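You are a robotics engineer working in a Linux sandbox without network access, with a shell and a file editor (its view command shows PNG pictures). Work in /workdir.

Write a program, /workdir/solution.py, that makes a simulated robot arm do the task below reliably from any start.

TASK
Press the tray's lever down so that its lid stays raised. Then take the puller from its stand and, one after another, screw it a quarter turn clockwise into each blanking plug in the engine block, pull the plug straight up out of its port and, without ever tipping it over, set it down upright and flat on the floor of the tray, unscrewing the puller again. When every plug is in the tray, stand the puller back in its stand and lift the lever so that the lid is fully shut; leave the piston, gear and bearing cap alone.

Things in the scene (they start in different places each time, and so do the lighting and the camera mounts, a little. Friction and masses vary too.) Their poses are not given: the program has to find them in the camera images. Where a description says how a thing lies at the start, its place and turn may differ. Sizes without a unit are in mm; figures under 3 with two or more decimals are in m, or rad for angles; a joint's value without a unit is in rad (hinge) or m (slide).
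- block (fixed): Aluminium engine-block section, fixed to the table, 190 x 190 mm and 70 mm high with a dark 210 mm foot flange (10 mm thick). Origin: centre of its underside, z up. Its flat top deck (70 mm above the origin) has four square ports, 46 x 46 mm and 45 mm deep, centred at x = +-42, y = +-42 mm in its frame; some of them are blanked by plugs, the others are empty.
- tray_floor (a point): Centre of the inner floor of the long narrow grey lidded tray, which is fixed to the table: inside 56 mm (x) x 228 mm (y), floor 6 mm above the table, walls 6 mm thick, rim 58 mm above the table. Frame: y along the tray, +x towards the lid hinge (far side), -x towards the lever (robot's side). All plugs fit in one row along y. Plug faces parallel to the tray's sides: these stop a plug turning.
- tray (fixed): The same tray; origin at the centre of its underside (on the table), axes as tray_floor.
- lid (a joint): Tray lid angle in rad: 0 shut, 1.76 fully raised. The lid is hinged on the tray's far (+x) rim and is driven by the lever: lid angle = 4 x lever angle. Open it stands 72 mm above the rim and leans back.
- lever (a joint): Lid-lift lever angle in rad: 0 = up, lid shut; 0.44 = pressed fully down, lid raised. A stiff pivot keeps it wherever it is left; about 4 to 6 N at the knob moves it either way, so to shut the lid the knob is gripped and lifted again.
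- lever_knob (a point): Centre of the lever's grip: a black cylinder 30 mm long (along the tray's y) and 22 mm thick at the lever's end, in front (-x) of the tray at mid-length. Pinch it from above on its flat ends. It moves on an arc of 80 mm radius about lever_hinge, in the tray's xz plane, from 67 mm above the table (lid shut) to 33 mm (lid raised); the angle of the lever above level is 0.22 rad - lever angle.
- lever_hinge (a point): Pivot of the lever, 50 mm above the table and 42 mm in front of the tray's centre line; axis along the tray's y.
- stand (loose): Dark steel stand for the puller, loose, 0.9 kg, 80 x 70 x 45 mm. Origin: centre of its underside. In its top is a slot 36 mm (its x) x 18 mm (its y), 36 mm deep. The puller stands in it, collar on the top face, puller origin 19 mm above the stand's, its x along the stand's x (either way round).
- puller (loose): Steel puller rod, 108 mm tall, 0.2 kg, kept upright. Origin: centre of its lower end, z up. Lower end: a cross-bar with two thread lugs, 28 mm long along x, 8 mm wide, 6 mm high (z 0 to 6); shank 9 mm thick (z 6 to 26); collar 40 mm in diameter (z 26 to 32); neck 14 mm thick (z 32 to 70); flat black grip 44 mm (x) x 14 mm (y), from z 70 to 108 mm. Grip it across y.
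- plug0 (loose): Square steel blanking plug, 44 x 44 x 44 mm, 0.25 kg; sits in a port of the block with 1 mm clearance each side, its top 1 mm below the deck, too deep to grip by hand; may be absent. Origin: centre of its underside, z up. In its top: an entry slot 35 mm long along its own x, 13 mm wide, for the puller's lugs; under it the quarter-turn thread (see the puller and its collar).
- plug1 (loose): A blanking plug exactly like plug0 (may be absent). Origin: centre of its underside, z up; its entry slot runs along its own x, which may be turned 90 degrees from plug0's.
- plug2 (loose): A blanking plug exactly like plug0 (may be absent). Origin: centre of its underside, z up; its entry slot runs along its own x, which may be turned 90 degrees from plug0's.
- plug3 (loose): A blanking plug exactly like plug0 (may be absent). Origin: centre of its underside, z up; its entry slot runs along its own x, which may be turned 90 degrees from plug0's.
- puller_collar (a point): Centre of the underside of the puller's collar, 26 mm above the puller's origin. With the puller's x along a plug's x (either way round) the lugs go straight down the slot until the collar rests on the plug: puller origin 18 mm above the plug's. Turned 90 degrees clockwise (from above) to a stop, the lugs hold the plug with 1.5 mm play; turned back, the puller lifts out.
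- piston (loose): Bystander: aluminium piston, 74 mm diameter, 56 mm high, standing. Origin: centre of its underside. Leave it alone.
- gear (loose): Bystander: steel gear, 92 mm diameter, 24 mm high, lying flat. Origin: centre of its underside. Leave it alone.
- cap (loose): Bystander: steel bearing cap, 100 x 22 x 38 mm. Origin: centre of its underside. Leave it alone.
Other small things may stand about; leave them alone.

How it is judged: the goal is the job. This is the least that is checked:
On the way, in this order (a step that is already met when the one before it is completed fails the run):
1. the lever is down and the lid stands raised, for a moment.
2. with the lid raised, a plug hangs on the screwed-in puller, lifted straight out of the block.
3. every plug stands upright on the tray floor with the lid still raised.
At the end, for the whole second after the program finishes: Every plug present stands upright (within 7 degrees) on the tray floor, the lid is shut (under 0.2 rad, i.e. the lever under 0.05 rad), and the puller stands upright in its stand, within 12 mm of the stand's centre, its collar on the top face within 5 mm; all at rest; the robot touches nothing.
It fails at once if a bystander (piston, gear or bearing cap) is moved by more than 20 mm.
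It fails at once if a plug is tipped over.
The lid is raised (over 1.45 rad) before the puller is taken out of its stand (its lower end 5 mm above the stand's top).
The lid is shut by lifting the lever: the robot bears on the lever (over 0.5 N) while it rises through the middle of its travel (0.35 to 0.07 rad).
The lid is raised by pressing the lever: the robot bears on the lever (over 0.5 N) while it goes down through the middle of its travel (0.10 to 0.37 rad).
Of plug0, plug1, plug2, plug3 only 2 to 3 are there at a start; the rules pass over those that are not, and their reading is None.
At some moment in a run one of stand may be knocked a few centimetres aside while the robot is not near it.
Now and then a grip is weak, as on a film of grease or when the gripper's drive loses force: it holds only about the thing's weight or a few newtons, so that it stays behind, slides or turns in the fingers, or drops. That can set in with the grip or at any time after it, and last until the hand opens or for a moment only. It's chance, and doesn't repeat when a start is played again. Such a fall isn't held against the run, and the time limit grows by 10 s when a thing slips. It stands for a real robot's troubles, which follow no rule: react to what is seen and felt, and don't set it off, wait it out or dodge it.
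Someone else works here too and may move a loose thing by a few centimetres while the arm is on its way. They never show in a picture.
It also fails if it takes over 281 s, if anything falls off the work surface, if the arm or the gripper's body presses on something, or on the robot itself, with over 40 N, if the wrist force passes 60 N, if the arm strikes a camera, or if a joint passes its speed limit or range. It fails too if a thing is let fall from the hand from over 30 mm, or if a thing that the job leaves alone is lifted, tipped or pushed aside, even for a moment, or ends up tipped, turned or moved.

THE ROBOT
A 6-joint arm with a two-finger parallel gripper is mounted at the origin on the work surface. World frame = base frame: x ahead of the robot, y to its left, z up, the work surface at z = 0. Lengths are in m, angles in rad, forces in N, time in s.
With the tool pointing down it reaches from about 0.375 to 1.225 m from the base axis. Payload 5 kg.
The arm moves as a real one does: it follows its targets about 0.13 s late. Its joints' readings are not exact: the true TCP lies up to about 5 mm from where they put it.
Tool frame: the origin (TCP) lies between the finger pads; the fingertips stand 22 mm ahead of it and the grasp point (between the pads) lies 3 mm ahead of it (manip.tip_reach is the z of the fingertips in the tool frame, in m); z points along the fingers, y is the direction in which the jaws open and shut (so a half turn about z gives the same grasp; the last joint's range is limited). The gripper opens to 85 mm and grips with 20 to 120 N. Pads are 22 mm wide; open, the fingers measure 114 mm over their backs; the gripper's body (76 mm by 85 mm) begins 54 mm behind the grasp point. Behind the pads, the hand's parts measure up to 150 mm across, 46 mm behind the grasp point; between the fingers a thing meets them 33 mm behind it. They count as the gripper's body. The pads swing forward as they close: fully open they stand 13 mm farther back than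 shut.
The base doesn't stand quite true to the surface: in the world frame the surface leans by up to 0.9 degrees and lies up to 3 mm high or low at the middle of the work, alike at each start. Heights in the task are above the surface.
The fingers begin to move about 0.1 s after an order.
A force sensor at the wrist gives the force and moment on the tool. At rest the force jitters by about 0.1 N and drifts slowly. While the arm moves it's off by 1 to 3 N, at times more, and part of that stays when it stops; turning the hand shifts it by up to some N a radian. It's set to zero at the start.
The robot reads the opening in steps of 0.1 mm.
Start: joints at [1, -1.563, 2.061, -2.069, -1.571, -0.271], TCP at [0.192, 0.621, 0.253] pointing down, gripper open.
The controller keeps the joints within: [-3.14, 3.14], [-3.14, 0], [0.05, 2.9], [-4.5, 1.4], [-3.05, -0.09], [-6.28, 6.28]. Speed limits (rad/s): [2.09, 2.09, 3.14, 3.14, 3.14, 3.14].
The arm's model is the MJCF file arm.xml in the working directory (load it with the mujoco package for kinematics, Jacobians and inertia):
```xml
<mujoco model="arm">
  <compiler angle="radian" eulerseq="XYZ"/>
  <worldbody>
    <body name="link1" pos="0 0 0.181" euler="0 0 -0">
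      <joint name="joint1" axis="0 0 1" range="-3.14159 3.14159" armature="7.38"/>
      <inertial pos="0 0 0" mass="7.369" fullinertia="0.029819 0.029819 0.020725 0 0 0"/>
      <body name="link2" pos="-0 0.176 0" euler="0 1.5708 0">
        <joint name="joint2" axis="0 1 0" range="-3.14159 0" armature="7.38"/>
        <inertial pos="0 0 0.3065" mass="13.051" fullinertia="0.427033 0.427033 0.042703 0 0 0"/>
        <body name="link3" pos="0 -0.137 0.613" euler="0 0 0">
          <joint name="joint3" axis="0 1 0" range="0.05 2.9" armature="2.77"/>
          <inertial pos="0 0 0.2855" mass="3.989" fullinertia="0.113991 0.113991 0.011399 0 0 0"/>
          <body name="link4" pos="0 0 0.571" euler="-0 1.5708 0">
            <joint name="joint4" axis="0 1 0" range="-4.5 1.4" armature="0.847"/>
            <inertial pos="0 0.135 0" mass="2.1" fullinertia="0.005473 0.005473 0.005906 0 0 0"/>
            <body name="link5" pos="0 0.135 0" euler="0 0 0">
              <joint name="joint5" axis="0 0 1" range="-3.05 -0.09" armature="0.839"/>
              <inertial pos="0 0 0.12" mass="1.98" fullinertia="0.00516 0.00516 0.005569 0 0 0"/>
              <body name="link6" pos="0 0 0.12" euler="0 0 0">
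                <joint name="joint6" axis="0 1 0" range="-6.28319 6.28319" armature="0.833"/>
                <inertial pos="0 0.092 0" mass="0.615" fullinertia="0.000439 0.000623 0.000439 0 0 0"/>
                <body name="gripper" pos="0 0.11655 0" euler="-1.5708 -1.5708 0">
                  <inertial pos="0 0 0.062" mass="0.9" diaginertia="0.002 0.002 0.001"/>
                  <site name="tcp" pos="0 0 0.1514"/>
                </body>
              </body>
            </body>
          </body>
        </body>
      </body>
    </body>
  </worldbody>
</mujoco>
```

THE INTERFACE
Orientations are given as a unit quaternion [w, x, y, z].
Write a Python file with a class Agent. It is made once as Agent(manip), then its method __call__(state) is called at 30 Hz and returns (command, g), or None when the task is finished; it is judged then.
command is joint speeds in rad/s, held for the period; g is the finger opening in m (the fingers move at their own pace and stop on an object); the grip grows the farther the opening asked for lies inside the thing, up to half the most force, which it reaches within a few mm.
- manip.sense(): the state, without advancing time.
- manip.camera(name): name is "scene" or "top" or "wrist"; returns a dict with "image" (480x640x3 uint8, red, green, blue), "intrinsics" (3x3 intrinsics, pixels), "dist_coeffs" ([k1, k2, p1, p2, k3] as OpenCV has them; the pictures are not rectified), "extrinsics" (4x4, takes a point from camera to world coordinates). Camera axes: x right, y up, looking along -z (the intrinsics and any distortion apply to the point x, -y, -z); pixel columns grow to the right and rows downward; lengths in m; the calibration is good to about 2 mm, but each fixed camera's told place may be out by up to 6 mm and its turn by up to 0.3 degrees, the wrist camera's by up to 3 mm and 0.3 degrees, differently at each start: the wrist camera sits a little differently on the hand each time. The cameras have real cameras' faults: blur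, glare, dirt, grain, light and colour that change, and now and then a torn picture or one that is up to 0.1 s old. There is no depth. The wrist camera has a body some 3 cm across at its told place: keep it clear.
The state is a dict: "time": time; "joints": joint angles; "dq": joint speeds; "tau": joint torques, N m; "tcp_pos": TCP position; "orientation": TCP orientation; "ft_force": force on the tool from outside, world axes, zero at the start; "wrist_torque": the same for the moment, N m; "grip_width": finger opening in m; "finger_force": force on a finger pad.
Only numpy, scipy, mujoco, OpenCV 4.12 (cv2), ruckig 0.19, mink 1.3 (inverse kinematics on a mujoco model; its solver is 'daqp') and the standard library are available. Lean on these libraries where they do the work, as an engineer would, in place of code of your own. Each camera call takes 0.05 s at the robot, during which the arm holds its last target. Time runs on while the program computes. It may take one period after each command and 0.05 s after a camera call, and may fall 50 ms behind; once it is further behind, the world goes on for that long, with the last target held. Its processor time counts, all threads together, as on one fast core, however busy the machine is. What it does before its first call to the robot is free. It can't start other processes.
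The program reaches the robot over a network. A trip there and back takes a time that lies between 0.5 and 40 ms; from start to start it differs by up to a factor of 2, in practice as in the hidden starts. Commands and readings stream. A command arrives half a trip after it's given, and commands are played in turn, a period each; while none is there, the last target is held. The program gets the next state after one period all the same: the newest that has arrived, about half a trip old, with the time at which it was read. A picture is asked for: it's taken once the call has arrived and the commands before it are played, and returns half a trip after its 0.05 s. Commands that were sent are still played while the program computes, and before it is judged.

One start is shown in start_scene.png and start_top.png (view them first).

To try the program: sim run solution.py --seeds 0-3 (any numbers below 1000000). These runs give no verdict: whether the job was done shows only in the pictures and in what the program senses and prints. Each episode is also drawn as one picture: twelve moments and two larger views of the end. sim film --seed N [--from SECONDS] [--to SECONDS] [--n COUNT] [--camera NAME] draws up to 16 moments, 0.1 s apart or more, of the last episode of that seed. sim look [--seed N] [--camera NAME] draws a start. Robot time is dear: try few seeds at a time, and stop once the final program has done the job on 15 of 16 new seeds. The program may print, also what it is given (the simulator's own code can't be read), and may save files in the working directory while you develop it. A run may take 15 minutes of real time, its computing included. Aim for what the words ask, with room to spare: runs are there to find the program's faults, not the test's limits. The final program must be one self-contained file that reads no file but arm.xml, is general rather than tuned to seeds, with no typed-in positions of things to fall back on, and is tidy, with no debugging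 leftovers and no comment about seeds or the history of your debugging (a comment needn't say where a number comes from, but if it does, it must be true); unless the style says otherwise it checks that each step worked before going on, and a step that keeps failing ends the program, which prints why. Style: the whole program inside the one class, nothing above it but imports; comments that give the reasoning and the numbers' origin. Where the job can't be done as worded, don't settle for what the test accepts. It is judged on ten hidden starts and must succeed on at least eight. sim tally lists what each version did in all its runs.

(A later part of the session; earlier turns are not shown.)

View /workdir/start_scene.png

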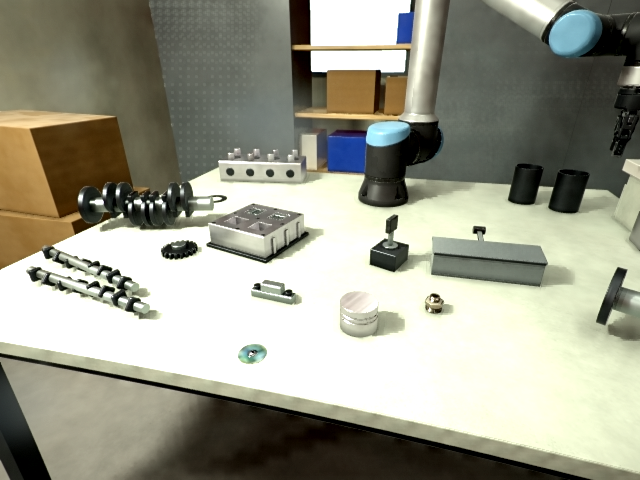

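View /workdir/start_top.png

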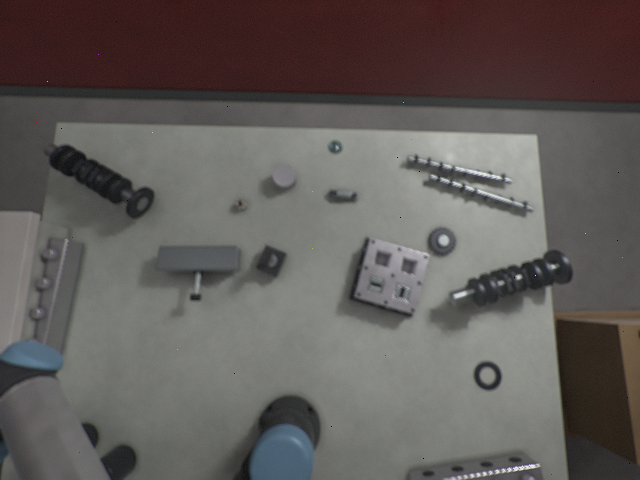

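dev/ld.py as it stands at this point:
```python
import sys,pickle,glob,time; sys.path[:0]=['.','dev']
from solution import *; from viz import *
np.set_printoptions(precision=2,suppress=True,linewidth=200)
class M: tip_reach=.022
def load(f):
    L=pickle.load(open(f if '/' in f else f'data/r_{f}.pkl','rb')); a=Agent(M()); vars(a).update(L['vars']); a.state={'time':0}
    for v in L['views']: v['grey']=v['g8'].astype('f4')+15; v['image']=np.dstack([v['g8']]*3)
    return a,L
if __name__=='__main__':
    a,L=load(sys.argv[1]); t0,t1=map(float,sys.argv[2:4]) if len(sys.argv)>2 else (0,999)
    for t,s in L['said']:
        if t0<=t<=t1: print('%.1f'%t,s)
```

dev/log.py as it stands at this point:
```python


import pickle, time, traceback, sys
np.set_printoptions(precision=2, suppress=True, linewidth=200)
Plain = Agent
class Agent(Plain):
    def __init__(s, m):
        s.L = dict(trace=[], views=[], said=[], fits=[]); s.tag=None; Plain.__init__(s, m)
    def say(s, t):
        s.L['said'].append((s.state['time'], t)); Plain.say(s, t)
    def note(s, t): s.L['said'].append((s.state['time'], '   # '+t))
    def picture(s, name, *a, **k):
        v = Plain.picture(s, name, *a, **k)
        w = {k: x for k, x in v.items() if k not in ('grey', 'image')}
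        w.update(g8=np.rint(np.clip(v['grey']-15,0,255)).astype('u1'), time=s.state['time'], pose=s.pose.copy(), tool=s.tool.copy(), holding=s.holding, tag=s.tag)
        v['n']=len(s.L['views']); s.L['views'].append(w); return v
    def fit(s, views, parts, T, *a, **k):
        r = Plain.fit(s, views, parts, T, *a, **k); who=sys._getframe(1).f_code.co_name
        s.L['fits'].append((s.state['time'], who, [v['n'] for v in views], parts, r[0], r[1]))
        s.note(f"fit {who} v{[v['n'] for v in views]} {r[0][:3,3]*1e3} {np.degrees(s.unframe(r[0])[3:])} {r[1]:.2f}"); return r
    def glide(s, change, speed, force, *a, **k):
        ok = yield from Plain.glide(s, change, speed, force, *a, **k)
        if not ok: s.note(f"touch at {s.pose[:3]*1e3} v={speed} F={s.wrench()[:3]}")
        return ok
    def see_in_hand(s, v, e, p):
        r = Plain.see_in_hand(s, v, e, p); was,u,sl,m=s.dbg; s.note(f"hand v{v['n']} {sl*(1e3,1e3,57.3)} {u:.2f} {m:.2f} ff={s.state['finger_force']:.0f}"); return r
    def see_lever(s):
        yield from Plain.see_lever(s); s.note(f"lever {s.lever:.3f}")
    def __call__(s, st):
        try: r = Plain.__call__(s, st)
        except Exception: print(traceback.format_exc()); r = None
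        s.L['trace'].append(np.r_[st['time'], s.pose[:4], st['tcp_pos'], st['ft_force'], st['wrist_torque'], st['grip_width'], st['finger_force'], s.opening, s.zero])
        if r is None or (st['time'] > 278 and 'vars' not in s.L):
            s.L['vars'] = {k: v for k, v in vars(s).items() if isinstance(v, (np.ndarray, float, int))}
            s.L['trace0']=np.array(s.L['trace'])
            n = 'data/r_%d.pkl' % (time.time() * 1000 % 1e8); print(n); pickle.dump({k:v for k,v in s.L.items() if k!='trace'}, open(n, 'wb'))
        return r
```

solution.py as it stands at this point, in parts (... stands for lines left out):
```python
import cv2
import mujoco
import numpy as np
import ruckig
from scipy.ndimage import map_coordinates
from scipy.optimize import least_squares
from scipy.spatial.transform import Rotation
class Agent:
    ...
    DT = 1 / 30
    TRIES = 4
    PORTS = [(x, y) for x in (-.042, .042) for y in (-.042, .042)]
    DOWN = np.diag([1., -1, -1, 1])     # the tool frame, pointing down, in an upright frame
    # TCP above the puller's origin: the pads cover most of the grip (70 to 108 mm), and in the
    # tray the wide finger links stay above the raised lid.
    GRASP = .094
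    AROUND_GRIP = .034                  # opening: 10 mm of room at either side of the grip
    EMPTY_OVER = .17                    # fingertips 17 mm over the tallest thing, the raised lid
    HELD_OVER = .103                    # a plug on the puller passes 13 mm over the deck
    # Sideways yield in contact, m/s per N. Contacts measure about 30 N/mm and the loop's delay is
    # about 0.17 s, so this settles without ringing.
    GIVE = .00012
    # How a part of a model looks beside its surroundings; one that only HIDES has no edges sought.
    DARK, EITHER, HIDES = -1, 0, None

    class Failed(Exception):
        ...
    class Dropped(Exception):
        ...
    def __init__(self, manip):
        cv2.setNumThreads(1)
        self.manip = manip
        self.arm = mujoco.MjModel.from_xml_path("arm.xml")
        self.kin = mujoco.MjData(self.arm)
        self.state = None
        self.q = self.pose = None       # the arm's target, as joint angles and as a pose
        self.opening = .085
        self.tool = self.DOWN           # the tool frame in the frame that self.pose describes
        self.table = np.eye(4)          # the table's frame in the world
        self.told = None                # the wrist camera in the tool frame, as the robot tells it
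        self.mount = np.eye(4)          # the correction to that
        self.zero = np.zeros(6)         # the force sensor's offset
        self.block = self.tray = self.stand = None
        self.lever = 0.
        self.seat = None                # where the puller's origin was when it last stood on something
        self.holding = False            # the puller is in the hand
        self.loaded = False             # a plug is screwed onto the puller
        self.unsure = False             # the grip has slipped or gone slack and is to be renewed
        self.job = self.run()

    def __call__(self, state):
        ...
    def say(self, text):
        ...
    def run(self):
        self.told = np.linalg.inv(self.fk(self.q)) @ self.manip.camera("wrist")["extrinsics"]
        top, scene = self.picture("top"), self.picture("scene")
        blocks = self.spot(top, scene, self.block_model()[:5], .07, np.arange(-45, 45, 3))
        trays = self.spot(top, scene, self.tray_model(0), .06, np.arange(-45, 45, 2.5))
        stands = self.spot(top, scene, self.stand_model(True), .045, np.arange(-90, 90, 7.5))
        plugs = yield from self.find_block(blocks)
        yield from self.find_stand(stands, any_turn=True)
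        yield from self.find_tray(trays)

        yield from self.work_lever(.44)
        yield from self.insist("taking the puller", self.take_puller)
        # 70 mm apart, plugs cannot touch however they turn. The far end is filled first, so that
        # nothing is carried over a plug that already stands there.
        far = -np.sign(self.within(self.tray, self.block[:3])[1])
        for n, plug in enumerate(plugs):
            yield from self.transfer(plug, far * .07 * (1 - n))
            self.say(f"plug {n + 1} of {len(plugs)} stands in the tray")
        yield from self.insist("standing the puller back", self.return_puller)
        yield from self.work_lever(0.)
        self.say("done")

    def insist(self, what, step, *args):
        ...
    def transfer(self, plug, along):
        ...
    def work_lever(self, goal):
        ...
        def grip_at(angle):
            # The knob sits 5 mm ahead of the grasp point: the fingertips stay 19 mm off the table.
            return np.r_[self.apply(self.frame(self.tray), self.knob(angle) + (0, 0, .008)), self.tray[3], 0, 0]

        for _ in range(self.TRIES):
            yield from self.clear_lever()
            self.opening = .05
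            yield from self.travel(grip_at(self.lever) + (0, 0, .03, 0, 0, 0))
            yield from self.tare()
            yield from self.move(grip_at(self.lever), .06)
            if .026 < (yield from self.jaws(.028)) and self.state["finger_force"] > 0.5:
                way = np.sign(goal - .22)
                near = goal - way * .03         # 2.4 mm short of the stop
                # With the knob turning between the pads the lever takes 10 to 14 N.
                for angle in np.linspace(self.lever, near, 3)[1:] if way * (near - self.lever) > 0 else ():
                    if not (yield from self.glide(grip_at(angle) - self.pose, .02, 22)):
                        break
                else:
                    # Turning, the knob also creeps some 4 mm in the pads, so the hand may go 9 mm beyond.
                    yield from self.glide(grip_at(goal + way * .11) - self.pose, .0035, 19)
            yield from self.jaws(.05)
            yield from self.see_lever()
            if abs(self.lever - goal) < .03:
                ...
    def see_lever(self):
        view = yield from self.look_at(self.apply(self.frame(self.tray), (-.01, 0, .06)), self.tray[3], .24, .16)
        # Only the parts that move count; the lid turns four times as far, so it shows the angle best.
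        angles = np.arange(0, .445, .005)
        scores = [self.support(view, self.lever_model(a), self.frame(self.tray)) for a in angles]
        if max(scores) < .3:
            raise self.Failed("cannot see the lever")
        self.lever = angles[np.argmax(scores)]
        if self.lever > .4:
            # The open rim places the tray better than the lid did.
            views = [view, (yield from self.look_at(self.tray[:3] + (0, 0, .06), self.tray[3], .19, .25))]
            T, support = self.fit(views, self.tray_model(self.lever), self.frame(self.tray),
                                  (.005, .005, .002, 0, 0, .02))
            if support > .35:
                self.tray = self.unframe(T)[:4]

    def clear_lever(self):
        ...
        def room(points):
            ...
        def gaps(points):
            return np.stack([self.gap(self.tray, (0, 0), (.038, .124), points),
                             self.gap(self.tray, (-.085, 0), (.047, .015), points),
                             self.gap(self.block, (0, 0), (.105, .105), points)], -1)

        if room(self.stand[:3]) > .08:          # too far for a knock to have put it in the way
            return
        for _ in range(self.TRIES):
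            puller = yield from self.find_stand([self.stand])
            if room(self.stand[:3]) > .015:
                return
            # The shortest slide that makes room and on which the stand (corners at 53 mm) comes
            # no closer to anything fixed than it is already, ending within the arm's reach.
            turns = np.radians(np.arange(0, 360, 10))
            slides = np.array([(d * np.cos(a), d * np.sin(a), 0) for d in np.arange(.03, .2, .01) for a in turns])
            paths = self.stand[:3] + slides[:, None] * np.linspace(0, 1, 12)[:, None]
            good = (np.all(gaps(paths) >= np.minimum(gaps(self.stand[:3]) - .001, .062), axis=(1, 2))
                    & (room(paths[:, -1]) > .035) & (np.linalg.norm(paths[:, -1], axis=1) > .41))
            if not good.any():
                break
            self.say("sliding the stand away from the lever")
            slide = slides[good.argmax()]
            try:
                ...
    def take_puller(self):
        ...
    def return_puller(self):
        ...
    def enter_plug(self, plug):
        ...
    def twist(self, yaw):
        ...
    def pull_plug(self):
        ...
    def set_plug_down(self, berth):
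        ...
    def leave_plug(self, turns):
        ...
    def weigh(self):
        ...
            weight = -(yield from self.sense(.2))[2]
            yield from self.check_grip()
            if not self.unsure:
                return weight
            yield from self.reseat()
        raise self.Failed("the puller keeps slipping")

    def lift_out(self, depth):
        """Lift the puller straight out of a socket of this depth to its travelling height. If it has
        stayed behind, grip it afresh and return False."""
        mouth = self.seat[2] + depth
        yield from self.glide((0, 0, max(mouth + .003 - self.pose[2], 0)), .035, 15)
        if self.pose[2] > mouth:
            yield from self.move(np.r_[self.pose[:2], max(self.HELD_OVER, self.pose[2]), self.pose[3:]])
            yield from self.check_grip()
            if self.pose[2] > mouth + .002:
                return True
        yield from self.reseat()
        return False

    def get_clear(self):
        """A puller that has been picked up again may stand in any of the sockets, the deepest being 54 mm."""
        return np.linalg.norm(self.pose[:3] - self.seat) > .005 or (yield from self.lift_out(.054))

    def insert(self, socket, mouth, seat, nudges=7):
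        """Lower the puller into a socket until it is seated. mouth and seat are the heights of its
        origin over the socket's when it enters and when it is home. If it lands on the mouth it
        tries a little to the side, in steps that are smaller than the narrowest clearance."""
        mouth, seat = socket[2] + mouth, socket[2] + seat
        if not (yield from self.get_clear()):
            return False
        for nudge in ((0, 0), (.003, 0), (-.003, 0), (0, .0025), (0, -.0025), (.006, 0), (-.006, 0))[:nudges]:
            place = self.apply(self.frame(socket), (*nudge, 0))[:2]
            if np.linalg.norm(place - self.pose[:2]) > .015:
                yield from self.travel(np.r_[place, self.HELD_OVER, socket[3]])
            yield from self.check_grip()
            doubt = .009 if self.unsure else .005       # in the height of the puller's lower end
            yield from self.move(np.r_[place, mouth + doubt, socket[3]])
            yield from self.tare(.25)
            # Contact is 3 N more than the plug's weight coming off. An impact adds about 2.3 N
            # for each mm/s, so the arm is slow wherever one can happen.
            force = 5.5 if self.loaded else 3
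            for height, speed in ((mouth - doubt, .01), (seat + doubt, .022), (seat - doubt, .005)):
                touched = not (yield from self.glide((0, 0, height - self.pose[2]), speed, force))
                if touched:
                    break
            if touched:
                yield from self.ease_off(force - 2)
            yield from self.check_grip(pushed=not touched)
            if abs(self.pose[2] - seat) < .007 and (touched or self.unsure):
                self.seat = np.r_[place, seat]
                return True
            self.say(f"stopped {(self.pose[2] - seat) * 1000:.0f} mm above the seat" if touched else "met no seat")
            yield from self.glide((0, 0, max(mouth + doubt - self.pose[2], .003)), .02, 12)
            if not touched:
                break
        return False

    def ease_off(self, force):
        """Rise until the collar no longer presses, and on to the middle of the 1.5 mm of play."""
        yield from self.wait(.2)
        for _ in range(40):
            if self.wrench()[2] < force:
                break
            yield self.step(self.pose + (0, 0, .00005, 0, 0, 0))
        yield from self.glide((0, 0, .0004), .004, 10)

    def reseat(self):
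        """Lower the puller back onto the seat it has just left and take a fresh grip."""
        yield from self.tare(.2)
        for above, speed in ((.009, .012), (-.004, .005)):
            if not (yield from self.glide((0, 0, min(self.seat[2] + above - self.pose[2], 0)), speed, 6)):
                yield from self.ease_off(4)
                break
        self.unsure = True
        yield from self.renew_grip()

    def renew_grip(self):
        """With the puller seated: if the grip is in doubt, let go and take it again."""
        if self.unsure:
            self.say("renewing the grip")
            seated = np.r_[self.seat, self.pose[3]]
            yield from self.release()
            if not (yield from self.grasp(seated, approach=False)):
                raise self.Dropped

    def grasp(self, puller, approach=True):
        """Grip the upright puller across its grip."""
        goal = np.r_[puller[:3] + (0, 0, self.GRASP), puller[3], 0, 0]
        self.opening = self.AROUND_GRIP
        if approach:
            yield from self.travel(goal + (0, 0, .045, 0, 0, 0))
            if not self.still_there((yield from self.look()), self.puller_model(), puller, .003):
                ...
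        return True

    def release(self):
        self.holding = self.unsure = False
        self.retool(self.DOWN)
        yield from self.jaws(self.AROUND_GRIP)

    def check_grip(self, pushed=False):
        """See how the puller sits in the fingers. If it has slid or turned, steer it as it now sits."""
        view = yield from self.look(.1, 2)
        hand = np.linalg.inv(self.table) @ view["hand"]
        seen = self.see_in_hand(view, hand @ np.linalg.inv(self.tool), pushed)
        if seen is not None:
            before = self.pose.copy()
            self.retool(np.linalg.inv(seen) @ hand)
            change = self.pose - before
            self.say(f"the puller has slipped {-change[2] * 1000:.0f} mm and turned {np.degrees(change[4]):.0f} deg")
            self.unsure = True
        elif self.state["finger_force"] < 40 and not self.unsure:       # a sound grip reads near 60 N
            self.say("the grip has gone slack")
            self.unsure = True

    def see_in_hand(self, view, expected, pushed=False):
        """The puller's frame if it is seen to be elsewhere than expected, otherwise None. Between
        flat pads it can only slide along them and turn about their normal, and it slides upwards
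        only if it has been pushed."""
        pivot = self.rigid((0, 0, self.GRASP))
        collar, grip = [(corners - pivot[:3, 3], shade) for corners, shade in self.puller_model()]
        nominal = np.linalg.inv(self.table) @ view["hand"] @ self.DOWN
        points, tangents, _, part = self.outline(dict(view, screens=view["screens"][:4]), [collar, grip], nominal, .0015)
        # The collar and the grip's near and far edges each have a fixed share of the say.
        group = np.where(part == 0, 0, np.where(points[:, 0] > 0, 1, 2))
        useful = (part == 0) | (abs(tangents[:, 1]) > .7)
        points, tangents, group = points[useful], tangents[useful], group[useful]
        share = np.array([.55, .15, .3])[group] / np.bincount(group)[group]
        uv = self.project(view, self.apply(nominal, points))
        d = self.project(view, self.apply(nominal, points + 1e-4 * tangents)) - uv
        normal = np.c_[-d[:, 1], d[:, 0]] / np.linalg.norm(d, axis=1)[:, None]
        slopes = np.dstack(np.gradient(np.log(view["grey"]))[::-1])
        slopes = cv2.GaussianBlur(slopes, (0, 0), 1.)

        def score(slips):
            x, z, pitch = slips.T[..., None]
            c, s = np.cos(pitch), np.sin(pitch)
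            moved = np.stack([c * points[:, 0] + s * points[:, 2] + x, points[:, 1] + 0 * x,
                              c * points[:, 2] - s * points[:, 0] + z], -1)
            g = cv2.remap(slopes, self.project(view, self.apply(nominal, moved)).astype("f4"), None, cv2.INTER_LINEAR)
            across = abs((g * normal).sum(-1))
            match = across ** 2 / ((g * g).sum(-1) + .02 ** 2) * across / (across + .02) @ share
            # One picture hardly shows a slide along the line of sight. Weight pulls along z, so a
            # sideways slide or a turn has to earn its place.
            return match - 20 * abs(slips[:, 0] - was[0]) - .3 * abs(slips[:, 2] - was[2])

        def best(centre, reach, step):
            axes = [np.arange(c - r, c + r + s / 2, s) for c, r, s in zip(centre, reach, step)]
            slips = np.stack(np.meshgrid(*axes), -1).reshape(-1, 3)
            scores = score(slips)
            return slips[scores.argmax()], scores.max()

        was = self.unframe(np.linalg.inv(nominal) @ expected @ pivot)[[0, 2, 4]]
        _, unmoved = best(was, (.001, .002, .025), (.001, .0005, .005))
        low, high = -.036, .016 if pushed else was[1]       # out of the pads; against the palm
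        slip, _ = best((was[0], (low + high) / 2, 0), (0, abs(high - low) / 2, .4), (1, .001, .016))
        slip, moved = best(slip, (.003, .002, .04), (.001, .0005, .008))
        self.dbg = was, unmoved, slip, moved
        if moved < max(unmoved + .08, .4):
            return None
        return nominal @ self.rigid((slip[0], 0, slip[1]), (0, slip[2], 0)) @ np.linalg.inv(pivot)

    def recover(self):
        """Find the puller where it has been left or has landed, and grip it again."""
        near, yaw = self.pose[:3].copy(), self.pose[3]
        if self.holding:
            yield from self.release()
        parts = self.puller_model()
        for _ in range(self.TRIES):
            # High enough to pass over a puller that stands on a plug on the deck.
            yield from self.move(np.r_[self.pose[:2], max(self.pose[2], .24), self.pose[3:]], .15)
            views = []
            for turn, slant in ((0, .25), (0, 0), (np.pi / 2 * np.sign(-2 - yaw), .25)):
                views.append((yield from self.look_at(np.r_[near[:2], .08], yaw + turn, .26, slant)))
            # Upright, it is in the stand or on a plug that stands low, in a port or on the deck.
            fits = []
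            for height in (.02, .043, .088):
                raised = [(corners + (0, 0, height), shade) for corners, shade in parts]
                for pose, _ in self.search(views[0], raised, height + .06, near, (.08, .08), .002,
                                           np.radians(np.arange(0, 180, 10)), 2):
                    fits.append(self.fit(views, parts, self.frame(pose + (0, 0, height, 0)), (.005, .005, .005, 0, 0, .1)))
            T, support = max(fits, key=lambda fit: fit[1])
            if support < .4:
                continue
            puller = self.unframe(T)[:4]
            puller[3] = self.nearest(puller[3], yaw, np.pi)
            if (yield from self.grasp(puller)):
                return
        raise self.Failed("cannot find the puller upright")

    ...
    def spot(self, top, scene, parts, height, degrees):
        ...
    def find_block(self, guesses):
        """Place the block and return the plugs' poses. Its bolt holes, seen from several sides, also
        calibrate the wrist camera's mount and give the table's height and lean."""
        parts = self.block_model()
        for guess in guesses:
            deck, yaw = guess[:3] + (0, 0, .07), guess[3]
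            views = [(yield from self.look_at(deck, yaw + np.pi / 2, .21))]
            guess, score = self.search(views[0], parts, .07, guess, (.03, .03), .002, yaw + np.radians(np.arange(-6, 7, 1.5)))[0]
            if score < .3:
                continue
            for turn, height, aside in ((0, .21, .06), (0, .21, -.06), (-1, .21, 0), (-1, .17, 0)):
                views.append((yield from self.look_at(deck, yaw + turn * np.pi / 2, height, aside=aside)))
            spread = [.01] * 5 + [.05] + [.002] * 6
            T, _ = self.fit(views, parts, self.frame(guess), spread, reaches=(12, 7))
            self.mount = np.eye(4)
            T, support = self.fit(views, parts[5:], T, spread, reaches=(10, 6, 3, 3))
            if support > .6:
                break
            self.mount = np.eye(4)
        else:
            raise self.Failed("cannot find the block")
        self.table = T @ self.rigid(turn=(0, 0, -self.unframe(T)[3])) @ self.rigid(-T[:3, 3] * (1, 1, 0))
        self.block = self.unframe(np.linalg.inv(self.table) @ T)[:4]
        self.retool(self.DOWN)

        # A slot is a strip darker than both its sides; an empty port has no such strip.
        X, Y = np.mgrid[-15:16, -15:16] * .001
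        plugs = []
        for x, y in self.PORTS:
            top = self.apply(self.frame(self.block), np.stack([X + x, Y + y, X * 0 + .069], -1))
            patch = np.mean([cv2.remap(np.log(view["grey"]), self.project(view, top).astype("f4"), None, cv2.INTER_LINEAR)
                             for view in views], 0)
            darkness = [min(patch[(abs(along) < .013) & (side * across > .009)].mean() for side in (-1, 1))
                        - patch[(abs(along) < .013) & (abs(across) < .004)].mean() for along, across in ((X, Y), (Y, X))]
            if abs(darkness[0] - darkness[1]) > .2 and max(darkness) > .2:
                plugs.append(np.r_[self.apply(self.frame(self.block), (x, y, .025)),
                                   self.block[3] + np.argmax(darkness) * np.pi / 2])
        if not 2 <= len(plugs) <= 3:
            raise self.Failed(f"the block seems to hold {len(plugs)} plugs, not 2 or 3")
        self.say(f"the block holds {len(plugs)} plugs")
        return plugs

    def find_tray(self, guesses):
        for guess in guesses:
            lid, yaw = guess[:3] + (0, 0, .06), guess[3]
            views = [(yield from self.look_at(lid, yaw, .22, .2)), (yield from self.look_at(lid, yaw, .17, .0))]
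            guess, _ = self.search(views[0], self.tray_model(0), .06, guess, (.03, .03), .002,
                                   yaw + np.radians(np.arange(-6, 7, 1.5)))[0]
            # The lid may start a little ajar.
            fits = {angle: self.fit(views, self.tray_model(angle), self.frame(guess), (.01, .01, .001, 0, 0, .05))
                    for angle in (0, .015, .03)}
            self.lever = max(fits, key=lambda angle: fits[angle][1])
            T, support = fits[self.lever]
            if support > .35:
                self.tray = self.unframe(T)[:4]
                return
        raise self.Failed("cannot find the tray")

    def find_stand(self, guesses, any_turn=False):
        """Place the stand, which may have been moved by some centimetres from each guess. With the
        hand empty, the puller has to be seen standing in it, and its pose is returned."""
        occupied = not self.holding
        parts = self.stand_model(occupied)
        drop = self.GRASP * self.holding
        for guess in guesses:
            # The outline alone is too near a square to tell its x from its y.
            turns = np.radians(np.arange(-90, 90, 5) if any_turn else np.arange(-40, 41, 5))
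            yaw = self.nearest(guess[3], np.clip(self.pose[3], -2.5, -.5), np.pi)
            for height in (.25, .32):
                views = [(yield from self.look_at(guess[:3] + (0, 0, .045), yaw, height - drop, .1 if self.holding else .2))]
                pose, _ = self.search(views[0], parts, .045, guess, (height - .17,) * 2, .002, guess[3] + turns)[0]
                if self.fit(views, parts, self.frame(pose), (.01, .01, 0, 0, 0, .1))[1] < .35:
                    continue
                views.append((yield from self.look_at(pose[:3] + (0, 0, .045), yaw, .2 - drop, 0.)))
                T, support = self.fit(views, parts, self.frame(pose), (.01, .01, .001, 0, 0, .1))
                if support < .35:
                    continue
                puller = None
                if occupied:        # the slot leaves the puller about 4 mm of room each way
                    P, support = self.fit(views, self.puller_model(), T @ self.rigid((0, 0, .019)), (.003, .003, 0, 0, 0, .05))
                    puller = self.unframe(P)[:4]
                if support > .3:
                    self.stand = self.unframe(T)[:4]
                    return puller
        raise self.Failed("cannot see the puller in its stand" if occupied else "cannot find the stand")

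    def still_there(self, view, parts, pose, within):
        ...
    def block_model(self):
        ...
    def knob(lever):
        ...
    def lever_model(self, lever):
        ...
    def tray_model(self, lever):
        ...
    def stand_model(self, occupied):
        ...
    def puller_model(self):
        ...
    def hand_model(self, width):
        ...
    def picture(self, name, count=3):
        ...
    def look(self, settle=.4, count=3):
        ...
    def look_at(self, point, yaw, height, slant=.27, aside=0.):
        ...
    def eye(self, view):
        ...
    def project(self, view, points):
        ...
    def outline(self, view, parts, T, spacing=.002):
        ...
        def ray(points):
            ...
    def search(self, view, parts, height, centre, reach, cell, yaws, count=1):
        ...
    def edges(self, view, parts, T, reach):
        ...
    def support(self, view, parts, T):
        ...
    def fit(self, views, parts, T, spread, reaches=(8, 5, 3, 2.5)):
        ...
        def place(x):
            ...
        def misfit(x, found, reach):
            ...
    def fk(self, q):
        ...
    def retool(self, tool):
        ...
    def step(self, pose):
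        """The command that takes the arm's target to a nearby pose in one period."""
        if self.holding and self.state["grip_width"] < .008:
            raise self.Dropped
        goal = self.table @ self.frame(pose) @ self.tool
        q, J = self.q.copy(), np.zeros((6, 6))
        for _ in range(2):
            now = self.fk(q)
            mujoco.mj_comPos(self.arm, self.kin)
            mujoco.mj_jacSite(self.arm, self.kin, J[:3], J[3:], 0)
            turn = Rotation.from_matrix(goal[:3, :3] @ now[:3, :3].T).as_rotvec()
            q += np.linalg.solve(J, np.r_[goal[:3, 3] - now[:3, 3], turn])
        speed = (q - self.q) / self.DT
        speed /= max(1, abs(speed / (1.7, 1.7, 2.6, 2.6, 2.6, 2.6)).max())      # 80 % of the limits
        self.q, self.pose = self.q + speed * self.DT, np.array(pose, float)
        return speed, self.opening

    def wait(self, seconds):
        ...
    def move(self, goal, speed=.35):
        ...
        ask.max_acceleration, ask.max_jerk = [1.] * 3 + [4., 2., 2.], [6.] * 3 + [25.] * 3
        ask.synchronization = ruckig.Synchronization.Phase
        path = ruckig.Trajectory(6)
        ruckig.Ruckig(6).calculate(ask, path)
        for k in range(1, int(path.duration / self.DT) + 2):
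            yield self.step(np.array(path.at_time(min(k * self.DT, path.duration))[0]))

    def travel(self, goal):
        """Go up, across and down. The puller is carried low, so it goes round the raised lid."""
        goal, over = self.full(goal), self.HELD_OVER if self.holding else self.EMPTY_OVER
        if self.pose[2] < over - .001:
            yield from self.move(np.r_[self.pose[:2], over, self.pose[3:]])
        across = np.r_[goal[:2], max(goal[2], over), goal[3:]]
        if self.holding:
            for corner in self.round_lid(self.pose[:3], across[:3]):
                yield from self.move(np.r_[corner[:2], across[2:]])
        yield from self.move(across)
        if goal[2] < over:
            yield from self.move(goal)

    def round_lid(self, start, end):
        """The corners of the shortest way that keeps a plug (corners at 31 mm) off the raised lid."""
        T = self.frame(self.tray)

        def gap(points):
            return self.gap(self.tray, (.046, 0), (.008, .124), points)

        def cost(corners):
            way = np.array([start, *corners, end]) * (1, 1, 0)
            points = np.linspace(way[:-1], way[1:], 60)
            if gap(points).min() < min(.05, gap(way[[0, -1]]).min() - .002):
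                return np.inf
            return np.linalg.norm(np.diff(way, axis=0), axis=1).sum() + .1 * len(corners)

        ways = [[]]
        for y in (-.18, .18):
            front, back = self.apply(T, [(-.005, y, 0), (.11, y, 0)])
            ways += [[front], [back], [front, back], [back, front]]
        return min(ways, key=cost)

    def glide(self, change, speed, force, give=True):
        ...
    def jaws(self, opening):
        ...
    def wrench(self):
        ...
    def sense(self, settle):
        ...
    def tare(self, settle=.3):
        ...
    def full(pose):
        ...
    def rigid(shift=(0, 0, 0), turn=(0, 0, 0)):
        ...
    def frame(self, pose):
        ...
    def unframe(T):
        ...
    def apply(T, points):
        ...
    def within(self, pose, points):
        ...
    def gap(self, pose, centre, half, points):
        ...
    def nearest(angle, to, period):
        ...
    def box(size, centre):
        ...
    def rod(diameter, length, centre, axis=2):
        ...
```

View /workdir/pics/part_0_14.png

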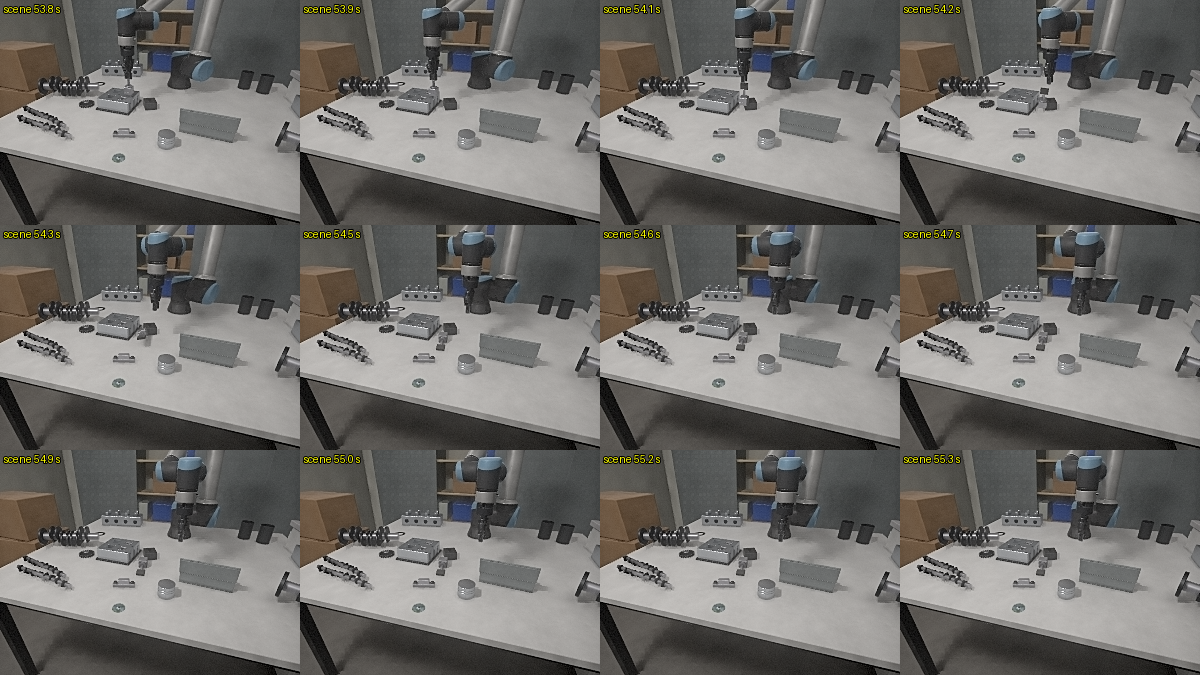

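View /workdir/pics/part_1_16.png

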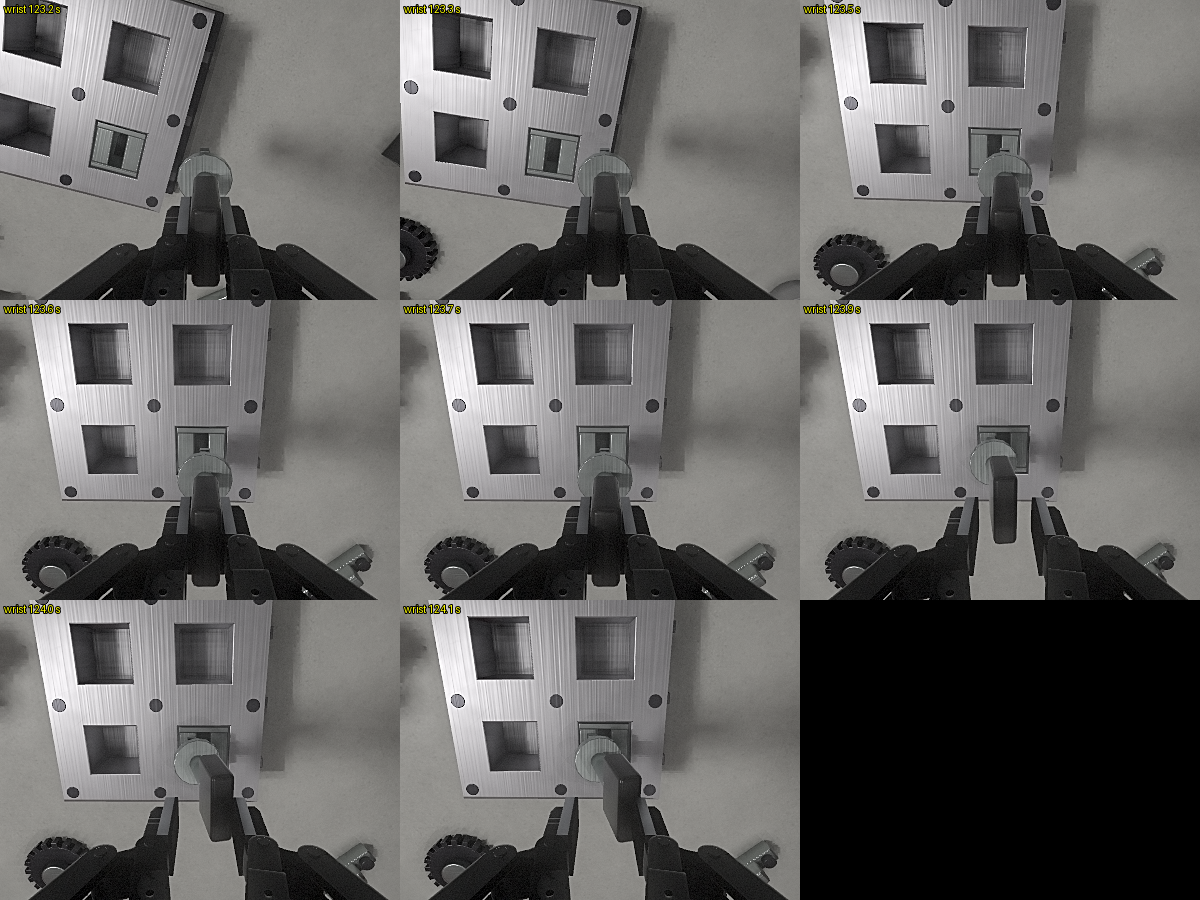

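```bash
cd /workdir; cat > dev/ff.py <<'E'
from ld import *
for f in sorted(glob.glob('data/r_*')):
    a,L=load(f); tr=L['trace0']; t=tr[:,0]; out=[]
    for op,lo,hi in ((0,.011,.0155),(.028,.026,.031)):
        on=(tr[:,16]==op)&(tr[:,14]>lo)&(tr[:,14]<hi); st=np.flatnonzero(on&~np.roll(on,1))
        for i in st:
            j=i+np.argmin(on[i:]) if not on[i:].all() else len(on); w=np.flatnonzero(tr[i+4:j-1,15]<40)
            if len(w): out.append(f"{'knob' if op else 'puller'} t={t[i]:.0f} +{t[i+4+w[0]]-t[i]:.1f}s n={len(w)} F={np.median(tr[i+4+w,15]):.0f}")
    sup=[round(float(f[5]),2) for f in L['fits'] if f[1]=='find_tray']
    print(f,out,sup)
E
python dev/ff.py
```

```text
data/r_20947821.pkl ['puller t=66 +0.3s n=122 F=28'] [0.78, 0.81, 0.72]
data/r_20982227.pkl [] [0.71, 0.76, 0.69]
data/r_21571665.pkl [] [0.67, 0.67, 0.58]
data/r_21577080.pkl [] [0.84, 0.72, 0.63]
data/r_21597393.pkl [] [0.47, 0.59, 0.7]
data/r_21661335.pkl ['puller t=41 +0.2s n=40 F=12', 'puller t=152 +0.3s n=141 F=9'] [0.63, 0.62, 0.54]
data/r_22044329.pkl [] [0.76, 0.82, 0.74]
data/r_22105943.pkl [] [0.6, 0.6, 0.51]
data/r_22112777.pkl [] [0.6, 0.72, 0.78]
data/r_22139172.pkl [] [0.46, 0.54, 0.56]
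data/r_22463608.pkl ['puller t=40 +0.2s n=92 F=6'] [0.36, 0.49, 0.57]
data/r_22469340.pkl [] [0.38, 0.55, 0.62]
data/r_22525985.pkl [] [0.46, 0.53, 0.65]
data/r_22554288.pkl [] [0.56, 0.64, 0.61]
data/r_22800620.pkl ['puller t=37 +3.8s n=2 F=8'] [0.46, 0.53, 0.65]
```

```bash
cd /workdir; python - <<'E'
exec(open('dev/ed.py').read())
between("    def lift_out(","    def get_clear(",'''    def lift_out(self, depth):
        """Lift the puller straight out of a socket of this depth to its travelling height. If it has
        stayed behind, or the grip is too slack to carry it, grip it afresh there and return False."""
        mouth = self.seat[2] + depth
        yield from self.glide((0, 0, max(mouth + .003 - self.pose[2], 0)), .035, 15)
        if self.pose[2] > mouth:
            yield from self.move(np.r_[self.pose[:2], max(self.HELD_OVER, self.pose[2]), self.pose[3:]])
            yield from self.check_grip()
            if self.pose[2] > mouth + .002 and not self.slack():
                return True
        # If it no longer finds its way back in, it is free, and safest carried on to the next socket.
        return not (yield from self.reseat()) and self.pose[2] > mouth - .005

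''')
between("    def insert(","    def renew_grip(",'''    def insert(self, socket, mouth, seat, nudges=7):
        """Lower the puller into a socket until it is seated. mouth and seat are the heights of its
        origin over the socket's when it enters and when it is home. If it lands on the mouth it
        tries a little to the side, in steps that are smaller than the narrowest clearance."""
        mouth, seat = socket[2] + mouth, socket[2] + seat
        if not (yield from self.get_clear()):
            return False
        for nudge in ((0, 0), (.003, 0), (-.003, 0), (0, .0025), (0, -.0025), (.006, 0), (-.006, 0))[:nudges]:
            place = self.apply(self.frame(socket), (*nudge, 0))[:2]
            if np.linalg.norm(place - self.pose[:2]) > .015:
                yield from self.travel(np.r_[place, self.HELD_OVER, socket[3]])
            yield from self.check_grip()
            doubt = .009 if self.unsure else .005       # in the height of the puller's lower end
            yield from self.move(np.r_[place, max(self.pose[2], mouth + doubt), socket[3]])
            touched = yield from self.lower((mouth + doubt, .035), (mouth - doubt, .01),
                                            (seat + doubt, .022), (seat - doubt, .005))
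            if abs(self.pose[2] - seat) < .007 and (touched or self.unsure):
                self.seat = np.r_[place, seat]
                return True
            self.say(f"stopped {(self.pose[2] - seat) * 1000:.0f} mm above the seat" if touched else "met no seat")
            yield from self.glide((0, 0, max(mouth + doubt - self.pose[2], .003)), .02, 12)
            if not touched:
                break
        return False

    def lower(self, *stages):
        """Lower the puller through stages of (height, speed) and return whether it met something.
        An impact adds about 2 N for each mm/s, so the speeds are low wherever one is likely."""
        yield from self.tare(.2)
        force = 5.5 if self.loaded else 3       # 3 N more than the plug's weight coming off
        touched = False
        for height, speed in stages:
            # A stop counts only if it is still felt at rest; otherwise creep on.
            for speed in (speed, .005, .005):
                if (yield from self.glide((0, 0, min(height - self.pose[2], 0)), speed, force)):
                    break
                touched = (yield from self.sense(.1))[2] > 1.2
                if touched:
                    break
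            else:
                touched = True
            if touched:
                break
        if touched:
            # Rise until the collar no longer presses, and on to the middle of the 1.5 mm of play.
            for _ in range(40):
                if self.wrench()[2] < force - 2:
                    break
                yield self.step(self.pose + (0, 0, .00005, 0, 0, 0))
            yield from self.glide((0, 0, .0004), .004, 10)
        # A weak grip lets the puller ride up in the fingers before any force builds up.
        yield from self.check_grip(pushed=not touched)
        return touched

    def reseat(self):
        """Lower the puller back onto the seat it has just left and, if it gets there, grip it afresh."""
        yield from self.lower((self.seat[2] + .009, .012), (self.seat[2] - .004, .005))
        if self.pose[2] > self.seat[2] + .009:
            return False
        self.unsure = True
        yield from self.renew_grip()
        return True

''')
rep("""        elif self.state["finger_force"] < 40 and not self.unsure:       # a sound grip reads near 60 N
""","""        elif self.slack() and not self.unsure:
""")
rep("    def check_grip(","""    def slack(self):
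        return self.state["finger_force"] < 40      # a sound grip reads close to 60 N

    def check_grip(""")
rep("        self.dbg = was, unmoved, slip, moved\n","")
rep("""        if self.holding and self.state["grip_width"] < .008:
            raise self.Dropped
""","""        if self.state["finger_force"] > 1:
            self.last_felt = self.pose[:2].copy()
        if self.holding and self.state["grip_width"] < .008:
            raise self.Dropped
""")
rep("        self.holding = False            #","        self.last_felt = None           # where the hand was when the fingers last bore on something\n        self.holding = False            #")
rep("near, yaw = self.pose[:3].copy(), self.pose[3]","near, yaw = self.last_felt, self.pose[3]")
rep("np.r_[near[:2], .08]","np.r_[near, .08]")
rep('raise self.Failed("cannot find the puller upright")','raise self.Failed("the puller is not standing where it fell, and one that lies cannot be picked up")')
rep("self.find_stand(stands, any_turn=True)","self.find_stand(stands)")
rep("def find_stand(self, guesses, any_turn=False)","def find_stand(self, guesses)")
rep("""            # The outline alone is too near a square to tell its x from its y.
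            turns = np.radians(np.arange(-90, 90, 5) if any_turn else np.arange(-40, 41, 5))
""","""            turns = np.radians(np.arange(-90, 90, 5))
""")
rep("for height in (.25, .32):","for height in (.25, .32, .28):      # from higher up it sees farther")
rep("(0, .015, .03)}","(0, .015, .03, .045)}")
rep("            if score < .3:","            if score < .25:")
rep("if support > .6:","if support > .45:")
rep("if abs(self.lever - goal) < .03:","if abs(self.lever - goal) < (.045 if goal else .02):")
rep("if self.lever > .4:","if self.lever > .39:")
save()
s=open('dev/log.py').read()
s=s.replace("""was,u,sl,m=s.dbg; s.note(f"hand v{v['n']} {sl*(1e3,1e3,57.3)} {u:.2f} {m:.2f} ff""","""s.note(f"hand v{v['n']} {r is not None} ff""")
open('dev/log.py','w').write(s)
E
cat > dev/t7.py <<'E'
from ld import *
rng=np.random.default_rng(0); a=Agent(M()); a.state={'time':0}; a.say=lambda t:None
bad=0;n=0;D=[]
class Go(Exception): pass
def fs(g): 
    return a.stand+(0,0,.019,0)
    yield
def gr(p):
    import inspect; raise Go(inspect.currentframe().f_back.f_locals['slide'])
    yield
a.find_stand=fs; a.grasp=gr
for i in range(1500):
    a.tray=np.array([rng.uniform(.48,.67),rng.uniform(.13,.39),0,rng.uniform(-.22,.22)]); a.block=np.array([rng.uniform(.45,.66),rng.uniform(-.35,-.12),0,rng.uniform(-.5,.5)])
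    a.stand=np.array([rng.uniform(.39,.66),rng.uniform(-.1,.19),0,0])
    if a.gap(a.tray,(0,0),(.034,.12),a.stand[:3])<.036 or a.gap(a.block,(0,0),(.105,.105),a.stand[:3])<.036 or a.gap(a.tray,(-.085,0),(.047,.015),a.stand[:3])<.02: continue
    try: list(a.clear_lever())
    except Go as e: n+=1; D.append(np.linalg.norm(e.args[0]))
    except a.Failed: bad+=1; print(a.tray,a.block,a.stand,a.within(a.tray,a.stand[:3]))
print(n,bad,np.percentile(D,[50,90,100]))
for f in sorted(glob.glob('data/r_*')):
    a,L=load(f); X,Y=np.mgrid[-15:16,-15:16]*.001; o=[]
    for x,y in a.PORTS:
        top=a.apply(a.frame(a.block),np.stack([X+x,Y+y,X*0+.069],-1))
        patch=np.mean([cv2.remap(np.log(v['grey']),a.project(v,top).astype('f4'),None,1) for v in L['views'][2:7]],0)
        o.append([min(patch[(abs(al)<.013)&(s*ac>.009)].mean() for s in (-1,1))-patch[(abs(al)<.013)&(abs(ac)<.004)].mean() for al,ac in ((X,Y),(Y,X))])
    print(np.ravel(o), '%.2f'%L['fits'][1][5])
E
python dev/t7.py
```

```text
[ 0.49  0.2   0.   -0.19] [ 0.46 -0.22  0.   -0.32] [0.41 0.17 0.   0.  ] [-0.07 -0.05  0.  ]
[0.54 0.19 0.   0.18] [ 0.45 -0.12  0.   -0.35] [0.45 0.11 0.   0.  ] [-0.1  -0.06  0.  ]
[ 0.52  0.2   0.   -0.21] [ 0.49 -0.21  0.    0.18] [0.39 0.17 0.   0.  ] [-0.12 -0.06  0.  ]
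96 3 [0.06 0.09 0.12]
[ 1.24 -0.05 -0.02 -0.03  0.05  1.01  0.18 -0.1 ] 0.97
[ 0.03  0.06 -0.02  1.01  0.04  1.16  0.8  -0.04] 0.96
[-0.13 -0.08 -0.05  0.98 -0.03 -0.06  0.82 -0.02] 0.97
[ 0.73  0.01  0.03  0.04  0.03  0.88  0.03 -0.09] 0.95
[-0.02  0.07  0.    0.83  0.07 -0.16  0.73 -0.03] 0.96
[ 0.75 -0.01 -0.04  0.65  0.01  0.69  0.11 -0.11] 0.96
[-0.03 -0.07  0.01  0.97  0.09  1.2  -0.01 -0.2 ] 0.95
[ 0.76 -0.01 -0.04  0.65  0.01  0.69  0.11 -0.11] 0.93
[ 0.62 -0.05  0.01  0.94 -0.03 -0.1   0.73 -0.03] 0.95
[ 1.1  -0.01 -0.09  0.03  0.07  1.11  1.02 -0.01] 0.97
[ 0.96 -0.06 -0.04  0.91  0.04  0.88  0.15 -0.15] 0.95
[ 0.6  -0.19  0.02 -0.1  -0.   -0.1   0.71 -0.06] 0.94
[ 0.67 -0.13  0.    0.73 -0.02 -0.08  0.84 -0.01] 0.94
[ 0.89  0.04 -0.01 -0.05 -0.06  0.65  0.79 -0.05] 0.96
[ 0.67 -0.13  0.    0.73 -0.02 -0.08  0.84 -0.01] 0.94
```

```bash
cd /workdir; python - <<'E'
exec(open('dev/ed.py').read())
rep("        # A slot is a strip darker than both its sides; an empty port has no such strip.","        # A slot is a strip darker than both its sides: by 0.6 or more in the logarithm of the\n        # brightness, as measured, where an empty port gives under 0.2.")
rep("if abs(darkness[0] - darkness[1]) > .2 and max(darkness) > .2:","if max(darkness) > .36:")
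between("    def travel(","    def round_lid(",'''    def travel(self, goal):
        """Go up, across and down. The puller is carried low, so that a fall is short, and that
        means going round the raised lid."""
        goal = self.full(goal)
        level = max(self.HELD_OVER, self.pose[2], goal[2]) if self.holding else self.EMPTY_OVER
        if self.pose[2] < level - .001:
            yield from self.move(np.r_[self.pose[:2], level, self.pose[3:]])
        across = np.r_[goal[:2], max(goal[2], level), goal[3:]]
        if self.holding and level < self.OVER_LID:
            for corner in self.round_lid(self.pose[:3], across[:3]):
                yield from self.move(np.r_[corner[:2], across[2:]])
        yield from self.move(across)
        if goal[2] < level:
            yield from self.move(goal)

''')
rep("    # Sideways yield","    OVER_LID = .15                      # the puller alone passes 17 mm over the raised lid\n    # Sideways yield")
between("        occupied = not self.holding","                T, support = self.fit(views, parts, self.frame(pose), (.01, .01, .001",'''        occupied = not self.holding
        parts = self.stand_model(occupied)
        close = .2 if occupied else self.OVER_LID
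        for guess in guesses:
            # The camera goes on the robot's side, or the hand would come too near the base.
            yaw = self.nearest(guess[3], -2.8, np.pi)
            for higher, reach in ((.04, .08), (.11, .14), (.07, .1)):
                views = [(yield from self.look_at(guess[:3] + (0, 0, .045), yaw, close + higher, .2 if occupied else .1))]
                pose, _ = self.search(views[0], parts, .045, guess, (reach, reach), .002,
                                      guess[3] + np.radians(np.arange(-90, 90, 5)))[0]
                if self.fit(views, parts, self.frame(pose), (.01, .01, 0, 0, 0, .1))[1] < .35:
                    continue
                views.append((yield from self.look_at(pose[:3] + (0, 0, .045), yaw, close, 0.)))
''')
between("            # The shortest slide","            self.say(\"sliding",'''            # The shortest slide that makes room, 35 mm if it can be had, on which the stand (corners
            # at 53 mm) comes no closer to anything fixed than it is, and that ends within reach.
            turns = np.radians(np.arange(0, 360, 5))
            slides = np.array([(d * np.cos(a), d * np.sin(a), 0) for d in np.arange(.02, .2, .005) for a in turns])
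            paths = self.stand[:3] + slides[:, None] * np.linspace(0, 1, 12)[:, None]
            good = (np.all(gaps(paths) >= np.minimum(gaps(self.stand[:3]) - .001, .056), axis=(1, 2))
                    & (room(paths[:, -1]) > .024) & (np.linalg.norm(paths[:, -1], axis=1) > .385))
            if not good.any():
                break
            cost = np.linalg.norm(slides, axis=1) - 3 * np.minimum(room(paths[:, -1]), .035)
            slide = slides[good][cost[good].argmin()]
''')
rep("            slide = slides[good.argmax()]\n","")
save()
E
python dev/t7.py | head -4
mk(){ (cat solution.py dev/log.py; echo "PLAN=$2"; cat dev/h2.py) > dev/$1.py; }
cat >> dev/h2.py <<'E'

Inj = Agent
class Agent(Inj):
    lv = [(.05,), (.058,)]; nf = 0
    def work_lever(s, goal):
        s.inl = 1; s.open_at = goal; yield from Inj.work_lever(s, goal); s.inl = 0
    def find_stand(s, guesses):
        s.nf += 1
        if s.holding and len(guesses) == 1 and not hasattr(s, 'off'):
            s.off = 1; guesses = [guesses[0] + (.07, -.06, 0, .6)]; s.say('INJECT wrong stand guess')
        return (yield from Inj.find_stand(s, guesses))
    def __call__(s, st):
        r = Inj.__call__(s, st)
        if r is None: return r
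        if getattr(s, 'inl', 0) and s.opening == .028 and abs(s.pose[2] - .058) < .002 and s.inl == 1:
            s.inl = 2; s.say('INJECT knob')
        if getattr(s, 'inl', 0) == 2:
            if s.opening != .028: s.inl = 3
            else: return r[0], .033
        return r
E
mk i1 "[('setting a plug down',1,'t>.05',.03,8),('leaving a plug',1,'z>.045',.03,12),('entering a plug',2,'z<.095 and db==0',.0143,3),('standing the puller back',1,'z<.035',.03,10)]"
mk i2 "[('taking the puller',1,'z>.04',.03,12),('screwing in',1,'t>.6',.03,15),('pulling a plug',1,'z>.06',.03,8),('unscrewing',1,'t>.5',.03,40),('setting a plug down',2,'dt==0 and t>3.6',.03,12)]"
(sim run dev/i1.py --seeds 8 > o1.txt &  sim run dev/i2.py --seeds 10 > o2.txt; wait); cat o1.txt o2.txt
```

```text
99 0 [0.06 0.09 0.1 ]
[ 1.24 -0.05 -0.02 -0.03  0.05  1.01  0.18 -0.1 ] 0.97
[ 0.03  0.06 -0.02  1.01  0.04  1.16  0.8  -0.04] 0.96
[-0.13 -0.08 -0.05  0.98 -0.03 -0.06  0.82 -0.02] 0.97
seed 8: ran (217.58 s, 8.19 s of it while the program computed)
  peaks (forces smoothed over 0.04 s; joint_speed as a share of its limit): {'wrist_N': 41.06, 'joint_speed': 0.7}; upsets: ['stand knocked at 35.4 s']
  printed:
      13.2 s  the block holds 2 plugs
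      25.4 s  sliding the stand away from the lever
      43.8 s  INJECT knob
      50.4 s  the lever is at 0.15 rad, not 0.44
      66.1 s  the lid is raised
      89.3 s  INJECT setting a plug down t>.05 0.03 8
      89.9 s  lost the puller while setting a plug down
     115.2 s  INJECT leaving a plug z>.045 0.03 12
     116.3 s  the puller has slipped 37 mm and turned 0 deg
     116.3 s  plug 1 of 2 stands in the tray
     120.5 s  INJECT entering a plug z<.095 and db==0 0.0143 3
     120.7 s  lost the puller while entering a plug
     157.3 s  plug 2 of 2 stands in the tray
     157.3 s  INJECT wrong stand guess
     167.4 s  INJECT standing the puller back z<.035 0.03 10
     169.5 s  the puller has slipped 7 mm and turned -1 deg
     173.6 s  the puller stands in its stand
     176.3 s  sliding the stand away from the lever
     194.8 s  INJECT knob
     201.2 s  the lever is at 0.29 rad, not 0.00
     216.1 s  the lid is shut
     216.1 s  done
    data/r_23594913.pkl
seed 8 drawn, picture: /workdir/pics/film_37_8.png
1 run
seed 10: ran (178.21 s, 5.14 s of it while the program computed)
  peaks (forces smoothed over 0.04 s; joint_speed as a share of its limit): {'wrist_N': 24.09, 'joint_speed': 0.58}; upsets: ['stand knocked at 62.3 s']
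  printed:
      13.7 s  the block holds 3 plugs
      25.7 s  INJECT knob
      32.4 s  the lever is at 0.16 rad, not 0.44
      41.6 s  the lid is raised
      51.0 s  the puller has slipped 8 mm and turned -1 deg
      52.9 s  the puller has slipped -5 mm and turned 0 deg
      52.9 s  renewing the grip
      55.8 s  the puller has slipped 8 mm and turned -1 deg
      57.3 s  the puller has slipped -5 mm and turned -0 deg
      57.3 s  renewing the grip
      60.7 s  INJECT taking the puller z>.04 0.03 12
      61.4 s  lost the puller while taking the puller
      83.0 s  INJECT screwing in t>.6 0.03 15
      85.8 s  INJECT pulling a plug z>.06 0.03 8
      87.3 s  the puller has slipped 26 mm and turned -11 deg
      91.9 s  renewing the grip
     107.0 s  INJECT unscrewing t>.5 0.03 40
     109.5 s  the plug still hangs on the puller
     112.3 s  renewing the grip
     116.9 s  plug 1 of 3 stands in the tray
     132.7 s  INJECT setting a plug down dt==0 and t>3.6 0.03 12
     133.4 s  lost the puller while setting a plug down
     146.0 s  the puller has slipped 12 mm and turned -0 deg
     153.0 s  renewing the grip
     157.1 s  the puller has slipped 13 mm and turned 0 deg
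     164.0 s  renewing the grip
     168.1 s  the puller has slipped 13 mm and turned 0 deg
     175.0 s  renewing the grip
     176.9 s  giving up: setting a plug down failed 4 times
    data/r_23495730.pkl
seed 10 drawn, picture: /workdir/pics/film_38_10.png
1 run
```

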